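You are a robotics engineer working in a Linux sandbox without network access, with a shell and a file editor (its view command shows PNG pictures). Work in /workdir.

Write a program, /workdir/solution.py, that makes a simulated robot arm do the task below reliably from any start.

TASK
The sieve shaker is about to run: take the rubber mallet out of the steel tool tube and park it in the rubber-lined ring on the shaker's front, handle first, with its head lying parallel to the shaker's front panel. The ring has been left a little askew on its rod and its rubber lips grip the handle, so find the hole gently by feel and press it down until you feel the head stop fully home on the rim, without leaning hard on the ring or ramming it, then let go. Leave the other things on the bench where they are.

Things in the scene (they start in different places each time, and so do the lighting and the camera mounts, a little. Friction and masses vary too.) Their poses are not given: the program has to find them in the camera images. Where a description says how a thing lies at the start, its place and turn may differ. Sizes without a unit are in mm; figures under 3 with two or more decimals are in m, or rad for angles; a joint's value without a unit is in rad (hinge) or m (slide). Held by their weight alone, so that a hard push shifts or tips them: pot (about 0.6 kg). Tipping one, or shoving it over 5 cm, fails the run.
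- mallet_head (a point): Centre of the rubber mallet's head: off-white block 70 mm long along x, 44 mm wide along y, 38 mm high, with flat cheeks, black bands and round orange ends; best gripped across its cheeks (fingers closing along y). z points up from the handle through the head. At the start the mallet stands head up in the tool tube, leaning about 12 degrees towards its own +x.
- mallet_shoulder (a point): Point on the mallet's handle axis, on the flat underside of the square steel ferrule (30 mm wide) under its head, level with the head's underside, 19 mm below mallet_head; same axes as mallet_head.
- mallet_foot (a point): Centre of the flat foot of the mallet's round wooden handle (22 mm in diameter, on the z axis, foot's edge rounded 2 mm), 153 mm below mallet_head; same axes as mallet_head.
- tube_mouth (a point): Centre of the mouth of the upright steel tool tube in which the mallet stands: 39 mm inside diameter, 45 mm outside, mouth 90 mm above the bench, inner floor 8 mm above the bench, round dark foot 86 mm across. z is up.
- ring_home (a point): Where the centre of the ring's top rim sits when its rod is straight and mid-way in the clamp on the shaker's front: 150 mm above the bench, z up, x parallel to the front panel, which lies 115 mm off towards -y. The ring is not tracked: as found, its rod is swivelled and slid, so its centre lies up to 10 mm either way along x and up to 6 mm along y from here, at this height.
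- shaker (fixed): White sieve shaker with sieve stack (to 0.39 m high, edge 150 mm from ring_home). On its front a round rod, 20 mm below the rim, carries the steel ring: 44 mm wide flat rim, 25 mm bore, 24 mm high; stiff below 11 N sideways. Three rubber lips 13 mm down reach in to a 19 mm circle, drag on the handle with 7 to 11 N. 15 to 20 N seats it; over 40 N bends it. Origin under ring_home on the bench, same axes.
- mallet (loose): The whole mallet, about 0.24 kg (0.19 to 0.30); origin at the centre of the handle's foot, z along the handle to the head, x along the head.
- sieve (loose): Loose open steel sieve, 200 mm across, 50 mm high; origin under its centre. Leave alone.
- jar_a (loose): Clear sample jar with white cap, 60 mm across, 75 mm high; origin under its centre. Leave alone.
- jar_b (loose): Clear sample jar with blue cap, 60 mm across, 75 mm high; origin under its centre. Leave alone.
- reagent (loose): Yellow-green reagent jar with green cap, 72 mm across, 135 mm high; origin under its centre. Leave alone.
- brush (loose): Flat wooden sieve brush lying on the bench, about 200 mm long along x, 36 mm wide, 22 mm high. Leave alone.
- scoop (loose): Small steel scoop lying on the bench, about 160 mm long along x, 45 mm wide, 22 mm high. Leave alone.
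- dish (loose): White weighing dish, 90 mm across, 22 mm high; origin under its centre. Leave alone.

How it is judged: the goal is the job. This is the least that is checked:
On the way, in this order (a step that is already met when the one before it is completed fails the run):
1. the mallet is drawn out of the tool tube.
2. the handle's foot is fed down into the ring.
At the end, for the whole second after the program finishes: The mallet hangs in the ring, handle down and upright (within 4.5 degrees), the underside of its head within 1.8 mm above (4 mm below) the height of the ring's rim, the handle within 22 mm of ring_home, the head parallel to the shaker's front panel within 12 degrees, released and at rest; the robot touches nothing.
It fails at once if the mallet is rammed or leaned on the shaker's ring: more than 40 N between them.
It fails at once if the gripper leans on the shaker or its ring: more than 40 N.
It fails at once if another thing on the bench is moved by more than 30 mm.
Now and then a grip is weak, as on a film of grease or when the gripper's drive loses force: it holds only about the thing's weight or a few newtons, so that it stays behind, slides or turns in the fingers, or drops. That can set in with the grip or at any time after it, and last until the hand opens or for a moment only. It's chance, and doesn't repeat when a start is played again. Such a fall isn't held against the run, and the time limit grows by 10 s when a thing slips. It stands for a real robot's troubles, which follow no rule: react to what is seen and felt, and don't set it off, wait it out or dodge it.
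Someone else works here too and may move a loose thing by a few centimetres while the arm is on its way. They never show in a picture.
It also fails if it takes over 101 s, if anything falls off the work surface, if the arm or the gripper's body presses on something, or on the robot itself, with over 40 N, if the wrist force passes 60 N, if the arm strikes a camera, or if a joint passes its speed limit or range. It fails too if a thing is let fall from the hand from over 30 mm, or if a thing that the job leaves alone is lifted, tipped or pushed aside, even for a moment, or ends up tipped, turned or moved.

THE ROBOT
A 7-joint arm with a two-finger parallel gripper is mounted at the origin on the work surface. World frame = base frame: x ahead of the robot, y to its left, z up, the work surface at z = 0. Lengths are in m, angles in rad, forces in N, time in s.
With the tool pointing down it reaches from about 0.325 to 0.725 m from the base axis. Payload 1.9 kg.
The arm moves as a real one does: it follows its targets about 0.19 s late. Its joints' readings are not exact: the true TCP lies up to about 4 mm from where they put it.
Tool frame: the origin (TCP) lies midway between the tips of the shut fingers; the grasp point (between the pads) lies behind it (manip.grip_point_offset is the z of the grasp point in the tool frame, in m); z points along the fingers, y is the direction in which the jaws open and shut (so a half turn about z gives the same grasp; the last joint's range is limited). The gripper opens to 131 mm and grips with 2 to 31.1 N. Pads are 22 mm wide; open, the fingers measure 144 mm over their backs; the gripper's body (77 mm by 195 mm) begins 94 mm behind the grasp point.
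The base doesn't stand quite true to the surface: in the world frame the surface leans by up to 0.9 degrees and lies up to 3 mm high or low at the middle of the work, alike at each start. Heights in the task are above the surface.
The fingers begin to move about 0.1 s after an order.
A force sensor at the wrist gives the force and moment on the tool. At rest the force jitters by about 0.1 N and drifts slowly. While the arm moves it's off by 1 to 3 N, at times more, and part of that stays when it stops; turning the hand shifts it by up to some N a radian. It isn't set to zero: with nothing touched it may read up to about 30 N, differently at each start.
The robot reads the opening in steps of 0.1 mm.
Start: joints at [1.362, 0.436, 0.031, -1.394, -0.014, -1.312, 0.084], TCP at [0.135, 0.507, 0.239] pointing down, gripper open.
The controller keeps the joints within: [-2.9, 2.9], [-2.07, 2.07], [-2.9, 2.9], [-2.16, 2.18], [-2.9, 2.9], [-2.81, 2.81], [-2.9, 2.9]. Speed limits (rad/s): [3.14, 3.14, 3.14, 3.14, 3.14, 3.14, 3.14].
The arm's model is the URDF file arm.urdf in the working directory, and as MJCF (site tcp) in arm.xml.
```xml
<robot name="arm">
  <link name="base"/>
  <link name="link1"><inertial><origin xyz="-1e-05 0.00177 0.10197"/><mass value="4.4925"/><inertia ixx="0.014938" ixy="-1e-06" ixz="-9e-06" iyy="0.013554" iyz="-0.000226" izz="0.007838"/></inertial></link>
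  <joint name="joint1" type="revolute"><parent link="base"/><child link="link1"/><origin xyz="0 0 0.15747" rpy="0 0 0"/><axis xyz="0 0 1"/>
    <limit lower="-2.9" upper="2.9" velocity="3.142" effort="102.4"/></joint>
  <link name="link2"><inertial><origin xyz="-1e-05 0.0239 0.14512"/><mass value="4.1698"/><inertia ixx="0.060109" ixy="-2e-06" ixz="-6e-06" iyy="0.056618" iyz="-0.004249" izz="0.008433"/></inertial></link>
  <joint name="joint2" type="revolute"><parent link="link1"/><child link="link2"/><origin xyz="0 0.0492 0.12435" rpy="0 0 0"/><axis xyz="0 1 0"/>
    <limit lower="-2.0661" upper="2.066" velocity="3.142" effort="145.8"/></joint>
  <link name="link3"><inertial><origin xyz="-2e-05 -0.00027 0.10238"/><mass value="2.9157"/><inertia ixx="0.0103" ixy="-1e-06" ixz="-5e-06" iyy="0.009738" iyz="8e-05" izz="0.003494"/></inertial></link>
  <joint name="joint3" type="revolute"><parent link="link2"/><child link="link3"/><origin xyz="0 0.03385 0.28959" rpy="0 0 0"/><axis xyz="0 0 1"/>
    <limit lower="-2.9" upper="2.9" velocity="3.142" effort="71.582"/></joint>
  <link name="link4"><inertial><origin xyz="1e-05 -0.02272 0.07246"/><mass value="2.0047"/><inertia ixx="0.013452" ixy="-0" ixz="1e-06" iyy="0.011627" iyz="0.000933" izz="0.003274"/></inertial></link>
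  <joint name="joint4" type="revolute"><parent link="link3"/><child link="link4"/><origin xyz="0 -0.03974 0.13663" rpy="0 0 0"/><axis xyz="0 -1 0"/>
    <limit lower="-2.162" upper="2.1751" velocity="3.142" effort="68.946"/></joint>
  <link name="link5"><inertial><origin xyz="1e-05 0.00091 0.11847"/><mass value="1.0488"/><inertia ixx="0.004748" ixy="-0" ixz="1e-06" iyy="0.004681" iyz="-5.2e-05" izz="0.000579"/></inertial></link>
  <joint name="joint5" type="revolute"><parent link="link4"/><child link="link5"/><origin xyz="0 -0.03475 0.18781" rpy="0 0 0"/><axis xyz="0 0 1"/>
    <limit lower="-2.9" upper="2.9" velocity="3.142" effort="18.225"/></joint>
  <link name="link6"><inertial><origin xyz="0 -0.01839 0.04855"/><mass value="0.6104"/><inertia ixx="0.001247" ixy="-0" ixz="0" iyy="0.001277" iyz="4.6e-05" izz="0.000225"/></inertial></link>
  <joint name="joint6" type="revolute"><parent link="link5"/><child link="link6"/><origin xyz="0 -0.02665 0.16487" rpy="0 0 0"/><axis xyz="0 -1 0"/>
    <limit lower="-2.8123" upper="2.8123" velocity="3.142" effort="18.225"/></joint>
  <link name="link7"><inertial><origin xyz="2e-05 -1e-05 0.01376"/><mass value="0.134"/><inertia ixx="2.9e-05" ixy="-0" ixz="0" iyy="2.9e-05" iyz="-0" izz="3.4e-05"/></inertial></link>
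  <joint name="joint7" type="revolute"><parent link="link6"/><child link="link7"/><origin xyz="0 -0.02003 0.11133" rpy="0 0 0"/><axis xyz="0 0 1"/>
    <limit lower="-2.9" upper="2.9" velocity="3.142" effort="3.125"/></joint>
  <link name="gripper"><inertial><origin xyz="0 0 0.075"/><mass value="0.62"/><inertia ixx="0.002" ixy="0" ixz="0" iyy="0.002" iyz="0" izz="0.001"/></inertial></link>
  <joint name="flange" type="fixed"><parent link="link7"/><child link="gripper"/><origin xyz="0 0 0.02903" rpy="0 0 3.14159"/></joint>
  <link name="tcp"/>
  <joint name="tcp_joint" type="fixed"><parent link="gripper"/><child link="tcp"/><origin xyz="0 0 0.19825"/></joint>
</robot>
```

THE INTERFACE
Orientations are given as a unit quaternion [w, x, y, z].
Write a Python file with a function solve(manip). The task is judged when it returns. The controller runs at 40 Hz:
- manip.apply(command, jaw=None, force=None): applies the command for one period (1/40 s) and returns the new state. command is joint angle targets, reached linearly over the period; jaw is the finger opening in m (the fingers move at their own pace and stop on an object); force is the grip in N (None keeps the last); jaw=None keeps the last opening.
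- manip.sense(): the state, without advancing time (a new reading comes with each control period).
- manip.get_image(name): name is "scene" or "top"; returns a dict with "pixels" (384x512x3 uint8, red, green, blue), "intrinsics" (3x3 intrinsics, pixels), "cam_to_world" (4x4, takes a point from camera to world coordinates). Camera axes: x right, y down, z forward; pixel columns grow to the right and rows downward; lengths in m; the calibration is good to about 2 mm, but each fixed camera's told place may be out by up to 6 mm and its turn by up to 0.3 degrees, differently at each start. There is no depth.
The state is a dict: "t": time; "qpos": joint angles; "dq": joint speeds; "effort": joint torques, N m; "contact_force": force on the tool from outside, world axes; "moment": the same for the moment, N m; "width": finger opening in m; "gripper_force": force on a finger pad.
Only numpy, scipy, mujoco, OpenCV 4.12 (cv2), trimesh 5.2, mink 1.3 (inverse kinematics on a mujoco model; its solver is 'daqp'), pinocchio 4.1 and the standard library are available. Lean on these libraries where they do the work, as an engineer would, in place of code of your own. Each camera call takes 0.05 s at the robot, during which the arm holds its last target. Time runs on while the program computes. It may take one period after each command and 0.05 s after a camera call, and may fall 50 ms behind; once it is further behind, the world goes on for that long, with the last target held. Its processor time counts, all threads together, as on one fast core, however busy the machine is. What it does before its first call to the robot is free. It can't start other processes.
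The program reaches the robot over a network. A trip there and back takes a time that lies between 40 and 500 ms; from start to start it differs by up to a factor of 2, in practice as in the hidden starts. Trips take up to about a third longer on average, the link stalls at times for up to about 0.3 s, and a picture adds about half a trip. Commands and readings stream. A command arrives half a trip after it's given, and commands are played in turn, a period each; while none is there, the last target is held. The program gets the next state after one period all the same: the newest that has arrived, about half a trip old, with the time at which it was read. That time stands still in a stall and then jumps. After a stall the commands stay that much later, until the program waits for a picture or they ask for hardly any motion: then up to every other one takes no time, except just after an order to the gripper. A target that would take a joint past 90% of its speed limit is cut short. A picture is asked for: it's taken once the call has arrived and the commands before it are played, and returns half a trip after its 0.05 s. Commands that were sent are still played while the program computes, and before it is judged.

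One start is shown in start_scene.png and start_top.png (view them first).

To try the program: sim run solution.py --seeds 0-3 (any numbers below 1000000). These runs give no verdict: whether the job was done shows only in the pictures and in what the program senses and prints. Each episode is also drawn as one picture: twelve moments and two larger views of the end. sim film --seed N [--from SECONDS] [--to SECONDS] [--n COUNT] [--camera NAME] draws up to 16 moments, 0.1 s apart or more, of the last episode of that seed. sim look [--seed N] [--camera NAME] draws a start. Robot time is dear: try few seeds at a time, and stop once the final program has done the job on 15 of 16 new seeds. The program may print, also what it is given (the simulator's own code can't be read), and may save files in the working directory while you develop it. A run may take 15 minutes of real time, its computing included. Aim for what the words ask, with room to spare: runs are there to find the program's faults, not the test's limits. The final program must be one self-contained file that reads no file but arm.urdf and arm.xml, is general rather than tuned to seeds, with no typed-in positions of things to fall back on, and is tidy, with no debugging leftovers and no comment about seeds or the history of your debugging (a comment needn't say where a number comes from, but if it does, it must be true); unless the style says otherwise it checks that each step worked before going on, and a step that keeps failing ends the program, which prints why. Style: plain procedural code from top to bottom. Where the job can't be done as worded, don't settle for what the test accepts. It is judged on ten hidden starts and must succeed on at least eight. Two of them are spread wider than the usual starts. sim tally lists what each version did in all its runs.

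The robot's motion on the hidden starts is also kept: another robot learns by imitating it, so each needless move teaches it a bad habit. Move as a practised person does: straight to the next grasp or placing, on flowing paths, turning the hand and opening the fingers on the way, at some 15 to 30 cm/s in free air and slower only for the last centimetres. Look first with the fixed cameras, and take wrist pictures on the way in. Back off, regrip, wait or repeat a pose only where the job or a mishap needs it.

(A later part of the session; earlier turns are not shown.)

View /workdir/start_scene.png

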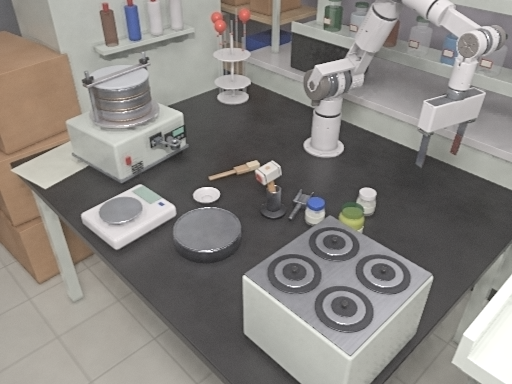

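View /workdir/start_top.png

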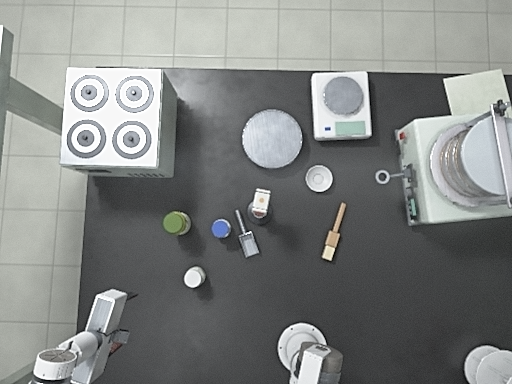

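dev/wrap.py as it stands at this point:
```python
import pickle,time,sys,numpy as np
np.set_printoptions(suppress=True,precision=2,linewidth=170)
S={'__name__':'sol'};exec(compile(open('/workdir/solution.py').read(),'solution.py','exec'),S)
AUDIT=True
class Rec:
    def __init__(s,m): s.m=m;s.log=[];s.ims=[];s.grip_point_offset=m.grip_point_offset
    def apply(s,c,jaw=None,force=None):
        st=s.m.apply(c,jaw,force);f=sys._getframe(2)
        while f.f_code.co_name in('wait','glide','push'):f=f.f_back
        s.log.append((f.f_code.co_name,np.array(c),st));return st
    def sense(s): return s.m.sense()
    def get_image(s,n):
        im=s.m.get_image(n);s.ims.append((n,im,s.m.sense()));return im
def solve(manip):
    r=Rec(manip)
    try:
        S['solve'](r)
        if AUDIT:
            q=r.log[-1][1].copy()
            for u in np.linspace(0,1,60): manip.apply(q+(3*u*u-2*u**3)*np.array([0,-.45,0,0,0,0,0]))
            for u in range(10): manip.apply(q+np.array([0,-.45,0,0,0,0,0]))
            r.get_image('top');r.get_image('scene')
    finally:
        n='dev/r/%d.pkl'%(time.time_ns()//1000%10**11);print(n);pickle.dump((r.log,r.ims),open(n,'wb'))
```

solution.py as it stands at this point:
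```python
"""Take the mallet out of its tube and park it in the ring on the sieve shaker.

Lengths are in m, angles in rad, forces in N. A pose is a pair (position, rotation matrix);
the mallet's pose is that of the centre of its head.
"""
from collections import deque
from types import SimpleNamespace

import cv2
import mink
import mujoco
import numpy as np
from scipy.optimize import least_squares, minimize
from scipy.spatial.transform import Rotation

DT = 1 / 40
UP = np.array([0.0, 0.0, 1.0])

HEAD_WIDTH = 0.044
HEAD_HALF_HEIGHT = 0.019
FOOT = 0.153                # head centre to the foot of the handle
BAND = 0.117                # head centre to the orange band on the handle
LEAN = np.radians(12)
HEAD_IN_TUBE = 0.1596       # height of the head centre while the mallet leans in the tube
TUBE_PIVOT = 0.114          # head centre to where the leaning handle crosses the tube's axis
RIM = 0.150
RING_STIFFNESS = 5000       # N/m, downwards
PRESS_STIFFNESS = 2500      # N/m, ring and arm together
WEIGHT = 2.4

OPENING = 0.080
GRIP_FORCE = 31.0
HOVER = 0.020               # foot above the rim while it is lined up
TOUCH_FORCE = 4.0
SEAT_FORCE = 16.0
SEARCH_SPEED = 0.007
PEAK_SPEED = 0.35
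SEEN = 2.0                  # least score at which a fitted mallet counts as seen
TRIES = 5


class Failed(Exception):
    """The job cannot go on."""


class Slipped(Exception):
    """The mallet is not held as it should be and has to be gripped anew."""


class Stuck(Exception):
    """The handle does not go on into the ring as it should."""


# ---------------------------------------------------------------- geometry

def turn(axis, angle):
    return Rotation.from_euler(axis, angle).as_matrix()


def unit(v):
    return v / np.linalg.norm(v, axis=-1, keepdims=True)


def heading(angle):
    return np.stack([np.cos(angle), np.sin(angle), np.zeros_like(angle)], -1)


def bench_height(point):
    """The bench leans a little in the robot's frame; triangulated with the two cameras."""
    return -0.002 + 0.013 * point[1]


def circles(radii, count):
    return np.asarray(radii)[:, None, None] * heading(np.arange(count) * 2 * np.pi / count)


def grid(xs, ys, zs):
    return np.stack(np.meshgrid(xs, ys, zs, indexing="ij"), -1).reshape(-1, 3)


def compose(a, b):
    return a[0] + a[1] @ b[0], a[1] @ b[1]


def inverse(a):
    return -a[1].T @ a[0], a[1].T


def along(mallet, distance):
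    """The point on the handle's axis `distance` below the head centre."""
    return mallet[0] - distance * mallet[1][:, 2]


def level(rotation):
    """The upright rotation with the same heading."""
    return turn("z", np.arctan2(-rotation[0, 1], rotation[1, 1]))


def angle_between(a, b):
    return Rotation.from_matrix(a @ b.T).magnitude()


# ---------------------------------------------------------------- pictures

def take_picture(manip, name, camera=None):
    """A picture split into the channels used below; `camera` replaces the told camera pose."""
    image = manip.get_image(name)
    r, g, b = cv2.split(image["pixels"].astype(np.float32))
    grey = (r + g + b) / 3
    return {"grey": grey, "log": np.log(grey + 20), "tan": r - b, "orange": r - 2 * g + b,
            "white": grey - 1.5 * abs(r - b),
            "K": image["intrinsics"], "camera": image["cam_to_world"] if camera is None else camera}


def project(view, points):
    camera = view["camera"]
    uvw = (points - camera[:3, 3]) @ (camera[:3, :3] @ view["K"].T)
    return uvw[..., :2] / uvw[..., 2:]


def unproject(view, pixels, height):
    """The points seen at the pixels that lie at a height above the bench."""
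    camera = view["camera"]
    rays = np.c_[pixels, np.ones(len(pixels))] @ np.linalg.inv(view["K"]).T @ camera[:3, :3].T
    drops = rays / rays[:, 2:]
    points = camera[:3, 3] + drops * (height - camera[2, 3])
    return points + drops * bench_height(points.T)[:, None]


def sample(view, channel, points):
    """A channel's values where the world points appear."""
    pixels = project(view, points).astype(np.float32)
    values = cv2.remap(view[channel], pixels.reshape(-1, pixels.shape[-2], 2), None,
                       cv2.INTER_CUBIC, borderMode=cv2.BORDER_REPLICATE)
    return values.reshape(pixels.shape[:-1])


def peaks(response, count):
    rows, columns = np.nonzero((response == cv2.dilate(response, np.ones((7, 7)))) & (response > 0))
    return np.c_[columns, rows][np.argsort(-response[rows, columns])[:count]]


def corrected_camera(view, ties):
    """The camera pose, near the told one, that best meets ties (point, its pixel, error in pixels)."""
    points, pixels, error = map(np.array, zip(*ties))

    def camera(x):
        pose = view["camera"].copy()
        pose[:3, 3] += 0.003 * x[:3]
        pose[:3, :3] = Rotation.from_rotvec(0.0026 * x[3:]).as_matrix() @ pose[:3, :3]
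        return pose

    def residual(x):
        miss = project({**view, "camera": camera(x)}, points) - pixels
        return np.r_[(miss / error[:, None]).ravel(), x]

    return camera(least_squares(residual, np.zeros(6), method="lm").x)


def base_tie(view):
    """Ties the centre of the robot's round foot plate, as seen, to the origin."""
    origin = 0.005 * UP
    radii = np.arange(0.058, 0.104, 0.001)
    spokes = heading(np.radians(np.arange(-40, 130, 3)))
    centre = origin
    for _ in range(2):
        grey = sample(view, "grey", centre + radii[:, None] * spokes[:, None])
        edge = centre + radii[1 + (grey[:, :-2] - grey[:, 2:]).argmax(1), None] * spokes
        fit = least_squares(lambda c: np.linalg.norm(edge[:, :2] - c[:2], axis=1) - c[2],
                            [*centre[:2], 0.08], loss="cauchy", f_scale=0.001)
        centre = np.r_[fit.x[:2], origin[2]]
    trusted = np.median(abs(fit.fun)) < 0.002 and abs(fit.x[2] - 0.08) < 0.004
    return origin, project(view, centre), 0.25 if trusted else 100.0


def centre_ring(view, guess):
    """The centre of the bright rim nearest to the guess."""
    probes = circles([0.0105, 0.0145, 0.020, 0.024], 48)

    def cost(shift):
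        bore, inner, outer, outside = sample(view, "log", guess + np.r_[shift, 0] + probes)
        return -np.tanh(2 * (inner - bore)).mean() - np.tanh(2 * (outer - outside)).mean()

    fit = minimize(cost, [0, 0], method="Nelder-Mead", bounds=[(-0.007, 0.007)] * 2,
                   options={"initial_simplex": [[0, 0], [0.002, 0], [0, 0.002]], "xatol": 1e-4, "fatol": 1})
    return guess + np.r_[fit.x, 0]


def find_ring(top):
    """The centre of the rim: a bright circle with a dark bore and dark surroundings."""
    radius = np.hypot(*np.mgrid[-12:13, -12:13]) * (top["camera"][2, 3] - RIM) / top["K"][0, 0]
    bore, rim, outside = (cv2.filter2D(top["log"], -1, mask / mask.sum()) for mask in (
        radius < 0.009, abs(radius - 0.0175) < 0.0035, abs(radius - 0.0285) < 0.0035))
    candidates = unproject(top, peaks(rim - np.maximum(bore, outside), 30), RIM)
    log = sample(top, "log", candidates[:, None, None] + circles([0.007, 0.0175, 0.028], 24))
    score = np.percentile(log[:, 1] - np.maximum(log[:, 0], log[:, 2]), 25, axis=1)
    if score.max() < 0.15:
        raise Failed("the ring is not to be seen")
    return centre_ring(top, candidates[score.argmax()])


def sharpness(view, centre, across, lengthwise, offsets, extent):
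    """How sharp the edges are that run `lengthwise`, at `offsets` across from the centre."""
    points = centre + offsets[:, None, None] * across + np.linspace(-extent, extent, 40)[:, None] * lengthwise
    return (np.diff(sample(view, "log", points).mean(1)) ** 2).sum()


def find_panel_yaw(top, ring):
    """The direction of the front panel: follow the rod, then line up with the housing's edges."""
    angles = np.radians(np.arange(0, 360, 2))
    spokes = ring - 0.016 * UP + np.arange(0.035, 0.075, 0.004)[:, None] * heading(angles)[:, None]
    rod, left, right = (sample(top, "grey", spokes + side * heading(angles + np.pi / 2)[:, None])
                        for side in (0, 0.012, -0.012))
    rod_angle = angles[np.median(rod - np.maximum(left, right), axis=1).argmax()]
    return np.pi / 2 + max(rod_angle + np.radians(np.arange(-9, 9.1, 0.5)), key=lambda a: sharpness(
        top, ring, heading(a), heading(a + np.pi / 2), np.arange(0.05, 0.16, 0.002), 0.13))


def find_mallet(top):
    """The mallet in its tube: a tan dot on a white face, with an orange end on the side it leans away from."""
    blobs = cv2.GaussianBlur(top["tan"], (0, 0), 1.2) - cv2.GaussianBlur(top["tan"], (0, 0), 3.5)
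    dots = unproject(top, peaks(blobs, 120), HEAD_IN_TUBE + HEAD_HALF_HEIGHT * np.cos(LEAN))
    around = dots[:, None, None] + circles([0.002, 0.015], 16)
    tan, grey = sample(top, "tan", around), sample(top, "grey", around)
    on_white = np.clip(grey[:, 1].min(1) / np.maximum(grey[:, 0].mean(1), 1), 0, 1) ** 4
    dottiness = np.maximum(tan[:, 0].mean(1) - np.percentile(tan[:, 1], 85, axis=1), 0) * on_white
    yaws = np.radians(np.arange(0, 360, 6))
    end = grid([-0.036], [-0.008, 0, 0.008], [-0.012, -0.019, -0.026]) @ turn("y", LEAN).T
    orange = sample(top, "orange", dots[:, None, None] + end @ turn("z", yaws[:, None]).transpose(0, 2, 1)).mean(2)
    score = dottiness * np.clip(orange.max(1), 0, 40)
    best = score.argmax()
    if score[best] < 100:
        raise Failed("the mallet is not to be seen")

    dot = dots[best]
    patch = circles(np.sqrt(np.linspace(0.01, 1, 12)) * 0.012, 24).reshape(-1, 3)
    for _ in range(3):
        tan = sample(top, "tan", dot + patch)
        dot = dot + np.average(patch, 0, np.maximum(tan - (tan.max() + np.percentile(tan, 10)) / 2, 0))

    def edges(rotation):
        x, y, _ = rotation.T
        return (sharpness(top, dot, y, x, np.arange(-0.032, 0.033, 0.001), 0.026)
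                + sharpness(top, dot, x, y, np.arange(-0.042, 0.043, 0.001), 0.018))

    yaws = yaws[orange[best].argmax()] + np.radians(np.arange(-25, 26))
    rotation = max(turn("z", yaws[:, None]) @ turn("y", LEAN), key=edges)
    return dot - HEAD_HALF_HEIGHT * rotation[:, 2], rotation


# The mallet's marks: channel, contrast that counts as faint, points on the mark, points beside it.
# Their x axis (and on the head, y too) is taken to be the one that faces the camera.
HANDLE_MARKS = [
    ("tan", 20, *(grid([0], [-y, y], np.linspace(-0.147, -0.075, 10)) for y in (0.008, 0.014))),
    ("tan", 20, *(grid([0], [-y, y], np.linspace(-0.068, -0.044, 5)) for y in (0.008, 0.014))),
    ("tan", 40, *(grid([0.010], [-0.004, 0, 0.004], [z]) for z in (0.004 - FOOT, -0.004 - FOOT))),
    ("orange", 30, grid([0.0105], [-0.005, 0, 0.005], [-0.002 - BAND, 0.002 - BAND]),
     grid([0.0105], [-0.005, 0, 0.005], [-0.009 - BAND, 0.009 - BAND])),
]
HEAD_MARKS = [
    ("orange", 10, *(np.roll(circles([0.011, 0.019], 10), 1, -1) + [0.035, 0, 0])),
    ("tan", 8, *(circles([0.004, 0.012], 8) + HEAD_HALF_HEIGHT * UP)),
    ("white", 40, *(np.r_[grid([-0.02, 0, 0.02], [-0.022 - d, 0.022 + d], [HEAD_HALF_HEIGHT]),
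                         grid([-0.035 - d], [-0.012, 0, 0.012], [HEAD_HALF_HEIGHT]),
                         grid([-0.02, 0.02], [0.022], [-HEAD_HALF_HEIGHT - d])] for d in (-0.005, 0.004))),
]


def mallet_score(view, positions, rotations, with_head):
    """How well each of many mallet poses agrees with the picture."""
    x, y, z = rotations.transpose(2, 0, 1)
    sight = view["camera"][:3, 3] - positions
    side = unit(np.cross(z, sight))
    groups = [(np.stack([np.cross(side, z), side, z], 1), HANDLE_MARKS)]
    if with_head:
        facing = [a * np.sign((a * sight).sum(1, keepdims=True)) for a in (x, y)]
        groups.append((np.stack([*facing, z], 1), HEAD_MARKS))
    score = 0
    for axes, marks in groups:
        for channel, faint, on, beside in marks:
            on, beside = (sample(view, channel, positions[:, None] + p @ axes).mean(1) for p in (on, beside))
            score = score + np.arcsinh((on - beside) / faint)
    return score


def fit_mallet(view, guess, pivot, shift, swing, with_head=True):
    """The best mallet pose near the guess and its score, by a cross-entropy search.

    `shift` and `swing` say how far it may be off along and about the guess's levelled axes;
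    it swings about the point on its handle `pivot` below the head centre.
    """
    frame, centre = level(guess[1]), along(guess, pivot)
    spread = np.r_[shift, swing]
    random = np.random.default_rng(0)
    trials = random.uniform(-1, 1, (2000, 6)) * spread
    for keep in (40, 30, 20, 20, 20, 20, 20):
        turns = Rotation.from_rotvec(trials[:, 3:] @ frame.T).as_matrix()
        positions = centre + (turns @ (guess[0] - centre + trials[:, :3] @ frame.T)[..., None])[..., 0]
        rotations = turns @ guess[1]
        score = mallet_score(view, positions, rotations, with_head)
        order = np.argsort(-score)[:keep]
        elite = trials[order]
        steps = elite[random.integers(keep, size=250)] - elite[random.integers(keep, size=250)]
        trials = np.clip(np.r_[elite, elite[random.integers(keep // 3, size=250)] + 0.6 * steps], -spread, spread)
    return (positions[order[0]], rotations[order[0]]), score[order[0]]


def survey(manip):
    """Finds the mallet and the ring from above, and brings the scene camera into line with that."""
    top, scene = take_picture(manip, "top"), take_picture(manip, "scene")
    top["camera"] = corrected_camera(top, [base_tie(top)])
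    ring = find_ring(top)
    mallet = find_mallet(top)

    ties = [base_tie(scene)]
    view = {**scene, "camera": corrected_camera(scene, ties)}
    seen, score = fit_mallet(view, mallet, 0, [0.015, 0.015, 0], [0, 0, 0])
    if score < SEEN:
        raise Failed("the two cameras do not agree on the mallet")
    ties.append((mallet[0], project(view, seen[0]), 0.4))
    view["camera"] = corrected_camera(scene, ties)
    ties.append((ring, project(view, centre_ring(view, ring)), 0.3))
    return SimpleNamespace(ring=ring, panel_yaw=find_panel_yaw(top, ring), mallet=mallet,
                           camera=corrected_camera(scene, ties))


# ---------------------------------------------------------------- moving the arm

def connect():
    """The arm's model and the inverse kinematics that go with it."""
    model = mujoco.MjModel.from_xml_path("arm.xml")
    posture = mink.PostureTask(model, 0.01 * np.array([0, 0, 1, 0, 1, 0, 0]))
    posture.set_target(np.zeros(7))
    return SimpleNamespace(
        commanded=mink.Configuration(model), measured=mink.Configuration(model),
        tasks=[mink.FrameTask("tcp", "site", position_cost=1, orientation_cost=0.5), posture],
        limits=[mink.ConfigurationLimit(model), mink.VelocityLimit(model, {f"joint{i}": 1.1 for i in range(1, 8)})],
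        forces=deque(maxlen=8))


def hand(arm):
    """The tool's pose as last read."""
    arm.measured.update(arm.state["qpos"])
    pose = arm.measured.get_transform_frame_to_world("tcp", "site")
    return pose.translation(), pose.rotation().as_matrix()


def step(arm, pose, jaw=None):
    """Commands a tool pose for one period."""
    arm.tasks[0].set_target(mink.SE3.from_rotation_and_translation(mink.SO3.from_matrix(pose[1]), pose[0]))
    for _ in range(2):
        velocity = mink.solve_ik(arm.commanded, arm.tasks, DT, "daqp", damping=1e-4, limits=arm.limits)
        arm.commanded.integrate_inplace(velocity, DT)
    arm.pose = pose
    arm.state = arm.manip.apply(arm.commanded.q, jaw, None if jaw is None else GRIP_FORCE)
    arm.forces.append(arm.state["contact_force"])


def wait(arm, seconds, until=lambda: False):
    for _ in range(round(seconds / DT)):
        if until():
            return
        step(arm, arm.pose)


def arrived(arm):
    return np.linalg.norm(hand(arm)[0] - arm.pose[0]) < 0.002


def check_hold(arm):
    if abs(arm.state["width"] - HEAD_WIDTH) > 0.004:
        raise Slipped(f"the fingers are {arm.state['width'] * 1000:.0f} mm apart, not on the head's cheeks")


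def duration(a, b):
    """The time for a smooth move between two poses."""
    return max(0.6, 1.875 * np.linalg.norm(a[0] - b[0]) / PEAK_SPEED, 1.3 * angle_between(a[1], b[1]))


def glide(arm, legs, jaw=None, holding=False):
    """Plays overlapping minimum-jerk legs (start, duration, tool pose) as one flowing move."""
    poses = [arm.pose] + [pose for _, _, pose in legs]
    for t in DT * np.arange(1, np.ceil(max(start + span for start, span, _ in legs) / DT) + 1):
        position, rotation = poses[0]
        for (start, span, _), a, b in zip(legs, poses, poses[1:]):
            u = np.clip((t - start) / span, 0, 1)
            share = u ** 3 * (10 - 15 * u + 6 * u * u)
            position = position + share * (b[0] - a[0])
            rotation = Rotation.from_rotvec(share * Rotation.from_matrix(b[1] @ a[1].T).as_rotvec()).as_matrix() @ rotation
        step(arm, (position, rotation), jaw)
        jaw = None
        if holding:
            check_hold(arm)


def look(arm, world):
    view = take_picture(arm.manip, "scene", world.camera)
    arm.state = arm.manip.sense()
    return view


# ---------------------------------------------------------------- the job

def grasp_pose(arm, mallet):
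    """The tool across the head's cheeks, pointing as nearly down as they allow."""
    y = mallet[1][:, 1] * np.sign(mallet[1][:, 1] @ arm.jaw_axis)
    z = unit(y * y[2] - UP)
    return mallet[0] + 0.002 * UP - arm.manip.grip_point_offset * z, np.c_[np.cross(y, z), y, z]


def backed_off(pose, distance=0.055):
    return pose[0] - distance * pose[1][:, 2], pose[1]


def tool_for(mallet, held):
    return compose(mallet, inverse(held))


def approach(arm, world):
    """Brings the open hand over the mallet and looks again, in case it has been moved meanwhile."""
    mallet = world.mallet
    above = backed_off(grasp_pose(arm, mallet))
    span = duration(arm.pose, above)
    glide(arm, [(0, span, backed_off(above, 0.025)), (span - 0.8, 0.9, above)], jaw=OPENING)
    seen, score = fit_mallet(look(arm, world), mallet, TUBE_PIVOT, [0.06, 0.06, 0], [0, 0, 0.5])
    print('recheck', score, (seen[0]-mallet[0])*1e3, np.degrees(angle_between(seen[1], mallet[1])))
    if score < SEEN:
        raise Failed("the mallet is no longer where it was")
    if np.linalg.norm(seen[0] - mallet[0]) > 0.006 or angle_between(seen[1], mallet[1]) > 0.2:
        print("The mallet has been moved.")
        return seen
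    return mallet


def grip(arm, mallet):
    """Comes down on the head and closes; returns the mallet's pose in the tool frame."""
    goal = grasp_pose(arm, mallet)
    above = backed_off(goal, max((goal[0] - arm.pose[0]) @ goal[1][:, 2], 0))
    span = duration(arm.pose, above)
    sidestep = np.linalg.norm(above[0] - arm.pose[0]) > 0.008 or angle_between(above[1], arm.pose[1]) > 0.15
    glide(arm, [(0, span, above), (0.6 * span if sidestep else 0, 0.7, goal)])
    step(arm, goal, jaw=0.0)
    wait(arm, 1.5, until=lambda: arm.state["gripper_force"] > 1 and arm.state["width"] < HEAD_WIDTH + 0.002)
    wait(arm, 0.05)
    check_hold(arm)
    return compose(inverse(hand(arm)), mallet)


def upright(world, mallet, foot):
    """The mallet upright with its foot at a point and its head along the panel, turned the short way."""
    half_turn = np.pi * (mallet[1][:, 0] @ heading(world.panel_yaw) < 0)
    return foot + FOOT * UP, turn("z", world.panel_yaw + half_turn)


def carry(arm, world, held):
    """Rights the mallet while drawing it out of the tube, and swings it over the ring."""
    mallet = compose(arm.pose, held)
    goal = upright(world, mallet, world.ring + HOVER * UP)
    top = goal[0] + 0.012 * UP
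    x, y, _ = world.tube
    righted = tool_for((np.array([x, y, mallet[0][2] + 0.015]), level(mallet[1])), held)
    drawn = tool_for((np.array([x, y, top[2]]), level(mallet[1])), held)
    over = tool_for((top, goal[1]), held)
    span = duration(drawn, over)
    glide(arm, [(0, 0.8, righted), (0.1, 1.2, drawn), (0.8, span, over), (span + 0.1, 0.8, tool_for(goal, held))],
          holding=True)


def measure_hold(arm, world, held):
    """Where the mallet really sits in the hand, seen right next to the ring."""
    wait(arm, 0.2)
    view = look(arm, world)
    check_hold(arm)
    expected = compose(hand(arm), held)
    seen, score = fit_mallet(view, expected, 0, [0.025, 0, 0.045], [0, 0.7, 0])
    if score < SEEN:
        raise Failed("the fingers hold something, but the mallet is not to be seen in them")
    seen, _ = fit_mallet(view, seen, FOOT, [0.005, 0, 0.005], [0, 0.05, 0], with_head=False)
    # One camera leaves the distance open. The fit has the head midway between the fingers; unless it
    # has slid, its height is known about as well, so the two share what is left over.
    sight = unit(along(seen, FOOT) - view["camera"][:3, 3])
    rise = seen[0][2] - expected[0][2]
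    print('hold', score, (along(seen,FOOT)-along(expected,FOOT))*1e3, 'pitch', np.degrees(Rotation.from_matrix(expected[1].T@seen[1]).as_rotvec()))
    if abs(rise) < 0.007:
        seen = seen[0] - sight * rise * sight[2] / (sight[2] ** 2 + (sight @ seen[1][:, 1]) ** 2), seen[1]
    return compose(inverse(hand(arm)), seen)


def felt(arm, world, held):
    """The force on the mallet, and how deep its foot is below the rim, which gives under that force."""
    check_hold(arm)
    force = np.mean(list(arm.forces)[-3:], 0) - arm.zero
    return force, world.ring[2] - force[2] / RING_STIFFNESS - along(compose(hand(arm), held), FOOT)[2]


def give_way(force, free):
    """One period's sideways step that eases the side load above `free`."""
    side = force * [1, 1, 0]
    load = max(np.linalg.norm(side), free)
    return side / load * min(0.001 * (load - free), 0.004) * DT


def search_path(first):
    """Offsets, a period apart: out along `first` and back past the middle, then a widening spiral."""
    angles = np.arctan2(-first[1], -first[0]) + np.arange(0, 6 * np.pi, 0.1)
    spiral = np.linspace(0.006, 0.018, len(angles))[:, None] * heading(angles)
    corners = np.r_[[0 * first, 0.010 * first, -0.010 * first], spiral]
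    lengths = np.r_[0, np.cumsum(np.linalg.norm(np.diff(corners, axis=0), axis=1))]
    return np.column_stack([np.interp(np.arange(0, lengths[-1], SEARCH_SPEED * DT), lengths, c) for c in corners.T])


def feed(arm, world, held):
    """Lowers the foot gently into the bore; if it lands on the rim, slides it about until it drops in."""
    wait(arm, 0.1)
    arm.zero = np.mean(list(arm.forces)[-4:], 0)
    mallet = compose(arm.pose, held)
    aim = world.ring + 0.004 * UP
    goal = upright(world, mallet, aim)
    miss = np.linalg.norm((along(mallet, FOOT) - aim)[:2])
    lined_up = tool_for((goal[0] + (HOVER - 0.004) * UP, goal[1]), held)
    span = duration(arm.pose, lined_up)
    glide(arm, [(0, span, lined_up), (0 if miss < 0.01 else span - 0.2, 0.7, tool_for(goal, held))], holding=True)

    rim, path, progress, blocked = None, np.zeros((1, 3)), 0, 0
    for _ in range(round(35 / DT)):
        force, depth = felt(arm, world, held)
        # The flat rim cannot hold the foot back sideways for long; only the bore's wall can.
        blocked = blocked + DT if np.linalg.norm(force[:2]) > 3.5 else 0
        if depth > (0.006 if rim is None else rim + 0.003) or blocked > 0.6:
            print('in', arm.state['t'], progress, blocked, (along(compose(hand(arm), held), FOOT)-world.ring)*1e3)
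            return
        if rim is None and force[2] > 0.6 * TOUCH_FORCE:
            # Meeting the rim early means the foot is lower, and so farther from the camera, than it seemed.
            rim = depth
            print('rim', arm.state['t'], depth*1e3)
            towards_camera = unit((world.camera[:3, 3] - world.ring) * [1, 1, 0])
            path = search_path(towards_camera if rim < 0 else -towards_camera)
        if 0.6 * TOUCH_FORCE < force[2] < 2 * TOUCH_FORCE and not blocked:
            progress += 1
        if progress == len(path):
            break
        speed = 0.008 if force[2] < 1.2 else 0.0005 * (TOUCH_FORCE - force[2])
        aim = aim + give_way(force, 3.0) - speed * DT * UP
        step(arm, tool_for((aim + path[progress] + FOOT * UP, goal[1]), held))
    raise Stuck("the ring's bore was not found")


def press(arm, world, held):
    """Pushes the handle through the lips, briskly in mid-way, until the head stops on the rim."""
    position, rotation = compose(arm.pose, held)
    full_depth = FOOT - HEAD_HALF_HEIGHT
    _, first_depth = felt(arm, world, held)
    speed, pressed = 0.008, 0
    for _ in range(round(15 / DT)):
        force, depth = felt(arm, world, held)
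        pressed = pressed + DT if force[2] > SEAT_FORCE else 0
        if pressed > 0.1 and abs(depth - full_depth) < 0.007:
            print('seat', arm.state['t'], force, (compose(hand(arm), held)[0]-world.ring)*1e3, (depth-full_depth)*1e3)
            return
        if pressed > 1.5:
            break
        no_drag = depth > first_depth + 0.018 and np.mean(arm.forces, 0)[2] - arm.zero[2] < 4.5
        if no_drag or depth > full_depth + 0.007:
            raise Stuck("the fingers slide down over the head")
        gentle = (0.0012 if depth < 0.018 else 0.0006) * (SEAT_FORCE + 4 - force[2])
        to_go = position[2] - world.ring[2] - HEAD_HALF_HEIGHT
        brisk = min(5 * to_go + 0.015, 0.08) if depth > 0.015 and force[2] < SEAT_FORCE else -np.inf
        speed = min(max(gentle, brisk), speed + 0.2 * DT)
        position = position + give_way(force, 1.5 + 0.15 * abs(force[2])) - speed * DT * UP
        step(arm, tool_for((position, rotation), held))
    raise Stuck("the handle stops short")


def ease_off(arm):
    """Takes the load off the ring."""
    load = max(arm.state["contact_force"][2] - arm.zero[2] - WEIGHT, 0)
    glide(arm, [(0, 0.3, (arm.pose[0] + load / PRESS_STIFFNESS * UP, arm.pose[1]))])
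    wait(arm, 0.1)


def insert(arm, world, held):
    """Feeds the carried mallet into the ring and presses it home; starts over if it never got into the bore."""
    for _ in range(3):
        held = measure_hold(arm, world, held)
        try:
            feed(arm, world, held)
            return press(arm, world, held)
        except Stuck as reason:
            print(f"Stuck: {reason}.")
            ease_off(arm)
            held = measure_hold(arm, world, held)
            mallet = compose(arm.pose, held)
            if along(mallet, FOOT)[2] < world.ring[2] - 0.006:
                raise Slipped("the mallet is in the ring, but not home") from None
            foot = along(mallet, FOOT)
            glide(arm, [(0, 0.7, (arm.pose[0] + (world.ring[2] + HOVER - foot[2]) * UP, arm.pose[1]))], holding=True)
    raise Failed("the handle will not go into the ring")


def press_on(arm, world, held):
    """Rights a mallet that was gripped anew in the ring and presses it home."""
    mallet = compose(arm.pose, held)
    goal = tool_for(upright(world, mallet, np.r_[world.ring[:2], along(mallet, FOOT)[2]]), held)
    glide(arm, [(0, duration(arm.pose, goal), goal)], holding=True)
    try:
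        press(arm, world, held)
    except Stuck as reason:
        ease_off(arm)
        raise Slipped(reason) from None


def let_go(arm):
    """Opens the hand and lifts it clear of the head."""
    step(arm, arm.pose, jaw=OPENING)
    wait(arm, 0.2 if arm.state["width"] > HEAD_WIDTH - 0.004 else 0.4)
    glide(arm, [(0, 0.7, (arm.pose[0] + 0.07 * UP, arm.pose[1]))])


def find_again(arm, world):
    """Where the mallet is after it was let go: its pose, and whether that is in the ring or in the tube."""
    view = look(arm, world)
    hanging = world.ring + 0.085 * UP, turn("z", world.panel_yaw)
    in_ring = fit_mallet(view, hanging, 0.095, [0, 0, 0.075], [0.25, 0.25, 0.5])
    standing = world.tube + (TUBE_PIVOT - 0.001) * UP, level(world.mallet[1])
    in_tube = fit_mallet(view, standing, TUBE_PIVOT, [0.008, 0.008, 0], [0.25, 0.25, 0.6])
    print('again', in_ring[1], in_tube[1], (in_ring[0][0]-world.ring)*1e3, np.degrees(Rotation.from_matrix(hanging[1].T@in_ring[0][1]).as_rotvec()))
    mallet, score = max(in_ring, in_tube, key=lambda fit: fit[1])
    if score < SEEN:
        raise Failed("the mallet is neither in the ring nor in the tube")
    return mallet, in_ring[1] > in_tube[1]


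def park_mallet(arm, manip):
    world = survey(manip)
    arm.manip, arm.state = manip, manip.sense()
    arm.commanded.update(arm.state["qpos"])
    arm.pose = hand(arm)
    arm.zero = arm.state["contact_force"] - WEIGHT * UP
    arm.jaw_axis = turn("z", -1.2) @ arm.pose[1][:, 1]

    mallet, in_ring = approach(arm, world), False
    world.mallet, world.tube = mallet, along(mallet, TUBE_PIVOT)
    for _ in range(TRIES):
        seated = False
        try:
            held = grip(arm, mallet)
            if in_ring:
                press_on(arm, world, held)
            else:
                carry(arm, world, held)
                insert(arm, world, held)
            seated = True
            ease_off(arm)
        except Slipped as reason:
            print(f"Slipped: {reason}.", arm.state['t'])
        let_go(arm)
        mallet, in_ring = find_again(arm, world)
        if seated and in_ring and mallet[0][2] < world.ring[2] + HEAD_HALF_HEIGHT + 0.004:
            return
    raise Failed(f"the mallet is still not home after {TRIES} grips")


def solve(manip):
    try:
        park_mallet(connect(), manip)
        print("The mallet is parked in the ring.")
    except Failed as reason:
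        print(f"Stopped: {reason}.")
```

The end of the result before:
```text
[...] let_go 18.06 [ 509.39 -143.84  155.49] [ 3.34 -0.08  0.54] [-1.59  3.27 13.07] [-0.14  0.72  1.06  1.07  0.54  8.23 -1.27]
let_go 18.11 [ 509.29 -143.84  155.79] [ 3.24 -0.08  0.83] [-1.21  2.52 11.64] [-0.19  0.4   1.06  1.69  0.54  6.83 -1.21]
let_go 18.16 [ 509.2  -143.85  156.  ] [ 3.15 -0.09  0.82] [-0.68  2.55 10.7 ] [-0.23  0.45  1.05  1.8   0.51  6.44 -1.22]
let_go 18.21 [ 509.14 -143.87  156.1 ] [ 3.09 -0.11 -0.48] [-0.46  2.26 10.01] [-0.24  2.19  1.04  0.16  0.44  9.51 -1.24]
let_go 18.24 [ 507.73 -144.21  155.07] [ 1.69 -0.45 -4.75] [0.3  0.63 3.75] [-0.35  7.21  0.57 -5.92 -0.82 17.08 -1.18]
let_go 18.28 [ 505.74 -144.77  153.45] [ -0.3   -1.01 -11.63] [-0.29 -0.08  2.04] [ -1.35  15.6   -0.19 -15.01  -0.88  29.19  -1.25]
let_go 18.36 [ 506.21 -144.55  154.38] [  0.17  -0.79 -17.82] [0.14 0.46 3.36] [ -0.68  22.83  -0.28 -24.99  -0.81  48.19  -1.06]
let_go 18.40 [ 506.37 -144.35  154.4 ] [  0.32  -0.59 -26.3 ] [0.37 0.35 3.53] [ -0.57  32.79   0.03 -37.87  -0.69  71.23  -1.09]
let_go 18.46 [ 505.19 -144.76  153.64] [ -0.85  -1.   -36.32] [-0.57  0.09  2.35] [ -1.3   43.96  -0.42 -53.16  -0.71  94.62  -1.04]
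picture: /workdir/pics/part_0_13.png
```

```bash
cd /workdir; python - <<'E'
s=open('solution.py').read()
def rep(a,b):
    global s
    assert s.count(a)==1,(s.count(a),a);s=s.replace(a,b)
rep('PRESS_STIFFNESS = 2500','PRESS_STIFFNESS = 2200')
rep('SEAT_FORCE = 16.0','SEAT_FORCE = 15.5')
rep('TOUCH_FORCE =','AIM_BEYOND = 0.002          # the foot lands about this much nearer the scene camera than the pictures say\nTOUCH_FORCE =')
rep('SEEN = 2.0 ','SEEN = 2.5 ')
rep('''    """The tool across the head's cheeks, pointing as nearly down as they allow."""
''','''    """The tool across the head's cheeks, pointing down, and a little outwards where the reach is long."""
    outwards = mallet[0] * [1, 1, 0]
    down = unit(outwards) * max(np.linalg.norm(outwards) - 0.63, 0) * 3 - UP
''')
rep('z = unit(y * y[2] - UP)','z = unit(down - y * (y @ down))')
rep('''    x, y, _ = world.tube
    righted = tool_for((np.array([x, y, mallet[0][2] + 0.015]), level(mallet[1])), held)
    drawn = tool_for((np.array([x, y, top[2]]), level(mallet[1])), held)
''','''    drawn = tool_for((np.r_[mallet[0][:2], top[2]], mallet[1]), held)
    righted = tool_for((np.r_[world.tube[0][:2], top[2]], level(mallet[1])), held)
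''')
rep('''    span = duration(drawn, over)
    glide(arm, [(0, 0.8, righted), (0.1, 1.2, drawn), (0.8, span, over), (span + 0.1, 0.8, tool_for(goal, held))],
''','''    span = duration(righted, over)
    glide(arm, [(0, 1.2, drawn), (0.2, 0.8, righted), (0.7, span, over), (span, 0.8, tool_for(goal, held))],
''')
rep('[0.025, 0, 0.045], [0, 0.7, 0])','[0.025, 0, slide], [0, 0.7, 0])')
rep('def measure_hold(arm, world, held):','def measure_hold(arm, world, held, slide):')
rep('''    return compose(inverse(hand(arm)), seen)
''','''    world.mallet = seen
    return compose(inverse(hand(arm)), seen)
''')
rep('''    aim = world.ring + 0.004 * UP
''','''    away = unit((world.ring - world.camera[:3, 3]) * [1, 1, 0])
    aim = world.ring + AIM_BEYOND * away + 0.003 * UP
''')
rep('(HOVER - 0.004)','(HOVER - 0.003)')
rep('None, np.zeros((1, 3)), 0, 0','None, search_path(away), 0, 0')
rep('''            # Meeting the rim early means the foot is lower, and so farther from the camera, than it seemed.
''','')
rep('''            towards_camera = unit((world.camera[:3, 3] - world.ring) * [1, 1, 0])
            path = search_path(towards_camera if rim < 0 else -towards_camera)
''','')
a=s.index('def press(');b=s.index('def ease_off')
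s=s[:a]+'''def press(arm, world, held):
    """Pushes the handle through the lips, briskly in mid-way, until the head stops on the rim."""
    position, rotation = compose(arm.pose, held)
    full_depth = FOOT - HEAD_HALF_HEIGHT
    _, first_depth = felt(arm, world, held)
    speed, pressed, slack, drags, enough = 0.008, 0, 0, [], SEAT_FORCE
    for _ in range(round(15 / DT)):
        force, depth = felt(arm, world, held)
        if 0.6 * full_depth < depth < full_depth - 0.006:
            drags.append(force[2])
            enough = np.clip(np.median(drags) + 4.5, SEAT_FORCE, SEAT_FORCE + 3)
        pressed = pressed + DT if force[2] > enough else 0
        slack = slack + DT if force[2] < 5 else 0
        if pressed > 0.08 and abs(depth - full_depth) < 0.007:
            print('seat', arm.state['t'], force, (compose(hand(arm), held)[0]-world.ring)*1e3, (depth-full_depth)*1e3, enough, np.median(drags))
            world.mallet = position, rotation
            return
        if pressed > 1.5:
            break
        if (slack > 0.3 and depth > first_depth + 0.016) or depth > full_depth + 0.007:
            raise Stuck("the fingers slide down over the head")
        wanted = (0.0012 if depth < 0.018 else 0.0006) * (enough + 4 - force[2])
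        if depth > 0.015 and slack < 0.1 and not pressed:
            to_go = position[2] - world.ring[2] - HEAD_HALF_HEIGHT
            wanted = max(wanted, min(5 * to_go + 0.012, 0.08))
        speed += np.clip(wanted - speed, -0.5 * DT, 0.2 * DT)
        position = position + give_way(force, 1.5 + 0.15 * abs(force[2])) - speed * DT * UP
        step(arm, tool_for((position, rotation), held))
    raise Stuck("the handle stops short")


'''+s[b:]
rep('''UP, arm.pose[1]))])
    wait(arm, 0.1)''','''UP, arm.pose[1]))])
    wait(arm, 0.25)''')
rep('''    for _ in range(3):
        held = measure_hold(arm, world, held)
''','''    for _ in range(3):
        held = measure_hold(arm, world, held, slide=0.04)
''')
rep('''            held = measure_hold(arm, world, held)
''','''            held = measure_hold(arm, world, held, slide=0.08)
''')
rep('def let_go(arm):','def let_go(arm, world):')
rep('''    glide(arm, [(0, 0.7, (arm.pose[0] + 0.07 * UP, arm.pose[1]))])
''','''    rise = world.mallet[0][2] + 0.055 - arm.pose[0][2]
    if rise > 0:
        clear = arm.pose[0] + rise * UP, arm.pose[1]
        glide(arm, [(0, duration(arm.pose, clear), clear)])
''')
rep('world.tube + (TUBE_PIVOT - 0.001) * UP, level(world.mallet[1])','world.tube[0] + (TUBE_PIVOT - 0.001) * UP, world.tube[1]')
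rep('world.mallet, world.tube = mallet, along(mallet, TUBE_PIVOT)','world.tube = along(mallet, TUBE_PIVOT), level(mallet[1])')
rep('        seated = False\n','        world.mallet, seated = mallet, False\n')
rep('let_go(arm)\n','let_go(arm, world)\n')
open('solution.py','w').write(s)
s=open('dev/wrap.py').read()
s=s.replace('''        st=s.m.apply(c,jaw,force);f=sys._getframe(2)
        while f.f_code.co_name in('wait','glide','push'):f=f.f_back
''','''        f=sys._getframe(2)
        while f.f_code.co_name in('wait','glide','push'):f=f.f_back
        tag=f.f_code.co_name;s.n[tag]=s.n.get(tag,0)+1
        if FAULT and tag==FAULT[0] and s.n[tag]==FAULT[1]:
            print('FAULT',FAULT,s.log[-1][2]['t']);jaw,force=FAULT[2:4]
        if FAULT and len(FAULT)>4 and tag==FAULT[0] and s.n[tag]==FAULT[1]+FAULT[4]: jaw,force=0.,31.
        st=s.m.apply(c,jaw,force)
''').replace('s.log=[];','s.log=[];s.n={};').replace('AUDIT=True','AUDIT=True\nFAULT=None\n#HOOK')
open('dev/wrap.py','w').write(s)
E
cat > dev/go.sh <<'E'
# usage: go.sh seeds 'python hook'
cd /workdir; f=dev/w_$RANDOM.py; python - "$2" $f <<'P'
import sys;open(sys.argv[2],'w').write(open('dev/wrap.py').read().replace('#HOOK',sys.argv[1]))
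P
sim run $f --seeds $1 | grep -v -E "printed"; rm $f
E
bash dev/go.sh 6,13,14,15,16,17,18,19 '' | grep -v drawn
```

```text
seed 6: ran (23.72 s, 0.09 s of it while the program computed)
  peaks (forces smoothed over 0.04 s; joint_speed as a share of its limit): {'wrist_N': 19.44, 'joint_speed': 0.27}
    recheck 3.2462184 [-0.43 -2.08  0.  ] 6.81186101828138
    hold 4.52785 [ 0.77 -0.06  5.31] pitch [-0.    4.09  0.  ]
    rim 11.0417 1.302876391082869
    in 13.175 33 0 [-6.01 -5.89 -4.63]
    seat 18.025 [-3.17  5.11 16.65] [-1.47 -5.11 15.29] 0.3631526906273108 15.5 10.000348340727601
    again 4.580528 1.338899 [-0.32  0.74 18.49] [-1.46 -0.71  4.56]
    The mallet is parked in the ring.
    dev/r/14643054646.pkl
seed 13: ran (21.51 s, 0.11 s of it while the program computed)
  peaks (forces smoothed over 0.04 s; joint_speed as a share of its limit): {'wrist_N': 18.58, 'joint_speed': 0.31}
    recheck 4.756961 [-0.41 -0.31  0.  ] 3.884574394572271
    hold 6.5896025 [-5.07 -0.05 -0.25] pitch [ 0.   -0.61 -0.  ]
    in 11.9083 0 0 [-1.15 -1.66 -6.01]
    seat 15.7167 [-6.33  3.24 16.84] [-1.52 -0.7  16.9 ] -1.2715594641496963 16.159353844959945 11.659353844959943
    again 5.5109653 0.82845986 [ 0.03 -2.37 21.12] [ 4.35 -0.4  10.93]
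    The mallet is parked in the ring.
    dev/r/14639801538.pkl
seed 14: ran (20.96 s, 0.07 s of it while the program computed)
  peaks (forces smoothed over 0.04 s; joint_speed as a share of its limit): {'wrist_N': 17.79, 'joint_speed': 0.25}
    recheck 5.3028245 [ 0.46 -0.6  -0.  ] 0.35341954195183384
    hold 6.9223638 [ 1.04  0.17 -2.16] pitch [ 0.   -1.59  0.  ]
    in 10.9 0 0 [-1.09 -1.68 -6.19]
    seat 15.225 [-4.74  2.14 17.17] [-0.86 -2.22 14.53] 1.0315707609843683 16.43783865045326 11.937838650453259
    again 6.3731117 0.92976296 [-0.36  0.09 18.71] [-0.32 -0.66  4.51]
    The mallet is parked in the ring.
    dev/r/14636057747.pkl
seed 15: ran (20.7 s, 0.23 s of it while the program computed)
  peaks (forces smoothed over 0.04 s; joint_speed as a share of its limit): {'wrist_N': 17.18, 'joint_speed': 0.23}
    recheck 5.408759 [ 0.   -1.24  0.  ] 0.9621471185742552
    hold 5.8879123 [-3.07  0.7  -1.21] pitch [-0.    0.17 -0.  ]
    in 10.9583 0 0 [-1.22 -1.79 -6.11]
    seat 15.1333 [-4.58  2.87 16.29] [ 0.01 -1.55 15.42] 0.31842253193109515 15.5 10.719468268602139
    again 6.387315 0.7621137 [-0.11  0.06 18.64] [-0.06 -0.24 -0.67]
    The mallet is parked in the ring.
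    dev/r/14642173203.pkl
seed 16: ran (28.61 s, 0.08 s of it while the program computed)
  peaks (forces smoothed over 0.04 s; joint_speed as a share of its limit): {'wrist_N': 20.58, 'joint_speed': 0.23}
    recheck 4.734282 [0.91 1.73 0.  ] 2.8085993349130107
    hold 4.561853 [-1.16  0.23 -0.71] pitch [-0.    0.02 -0.  ]
    rim 10.65 0.04411876368673462
    in 11.225 23 0 [-1.24 -2.19 -4.19]
    Stuck: the handle stops short.
    hold 4.038247 [ 0.49 -0.1   5.71] pitch [-0.    1.19 -0.  ]
    hold 4.555322 [-1.33  0.27 -1.2 ] pitch [0.   0.38 0.  ]
    in 18.45 0 0 [-1.09 -1.59 -6.13]
    seat 22.975 [-5.04  3.88 17.71] [ 1.24 -1.47 13.48] 1.975944179891831 16.815407099393063 12.315407099393065
    again 4.1809025 1.8435607 [-0.37  0.23 17.99] [-0.34 -0.82  2.37]
    The mallet is parked in the ring.
    dev/r/14698398911.pkl
seed 17: ran (21.1 s, 0.08 s of it while the program computed)
  peaks (forces smoothed over 0.04 s; joint_speed as a share of its limit): {'wrist_N': 17.49, 'joint_speed': 0.23}
    recheck 5.40497 [-0.41  0.29  0.  ] 2.7783433808180003
    hold 6.155889 [-2.6   0.18 -1.15] pitch [-0.    0.45 -0.  ]
    in 11.2167 0 0 [-1.06 -1.69 -6.05]
    seat 15.4333 [-2.6  2.7 16.3] [-0.11 -1.21 15.83] -0.09542134340104202 15.5 8.639409984216643
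    again 4.800248 0.47875896 [-0.   -1.71 21.67] [ 3.09 -0.17 14.27]
    The mallet is parked in the ring.
    dev/r/14677916852.pkl
seed 18: ran (19.75 s, 0.08 s of it while the program computed)
  peaks (forces smoothed over 0.04 s; joint_speed as a share of its limit): {'wrist_N': 17.01, 'joint_speed': 0.25}
    recheck 4.036012 [1.71 1.22 0.  ] 0.26124895078632443
    hold 4.040545 [-4.24  0.9  -1.4 ] pitch [ 0.    1.85 -0.  ]
    in 10.25 0 0 [-1.38 -1.78 -6.15]
    seat 14.475 [-3.43  2.12 16.29] [ 2.31 -2.02 15.14] 0.5928170979977998 15.5 9.751387807346148
    again 4.457105 1.3087702 [-1.11  0.29 18.35] [ 0.06 -2.31 -8.17]
    The mallet is parked in the ring.
    dev/r/14681549448.pkl
seed 19: ran (20.28 s, 0.09 s of it while the program computed)
  peaks (forces smoothed over 0.04 s; joint_speed as a share of its limit): {'wrist_N': 17.5, 'joint_speed': 0.23}
    recheck 4.9872932 [0.8  0.95 0.  ] 0.6282138768636756
    hold 5.825873 [-2.89 -0.86 -3.51] pitch [-0.   -2.31 -0.  ]
    in 10.5917 0 0 [-1.2  -1.76 -6.04]
    seat 15.0 [-5.98  1.41 16.64] [-3.21 -3.38 14.26] 1.4111698150851282 15.5 10.33531150883612
    again 5.874139 1.8420097 [ 0.72 -0.21 17.82] [0.87 1.28 2.91]
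    The mallet is parked in the ring.
    dev/r/14679592563.pkl
8 run
```

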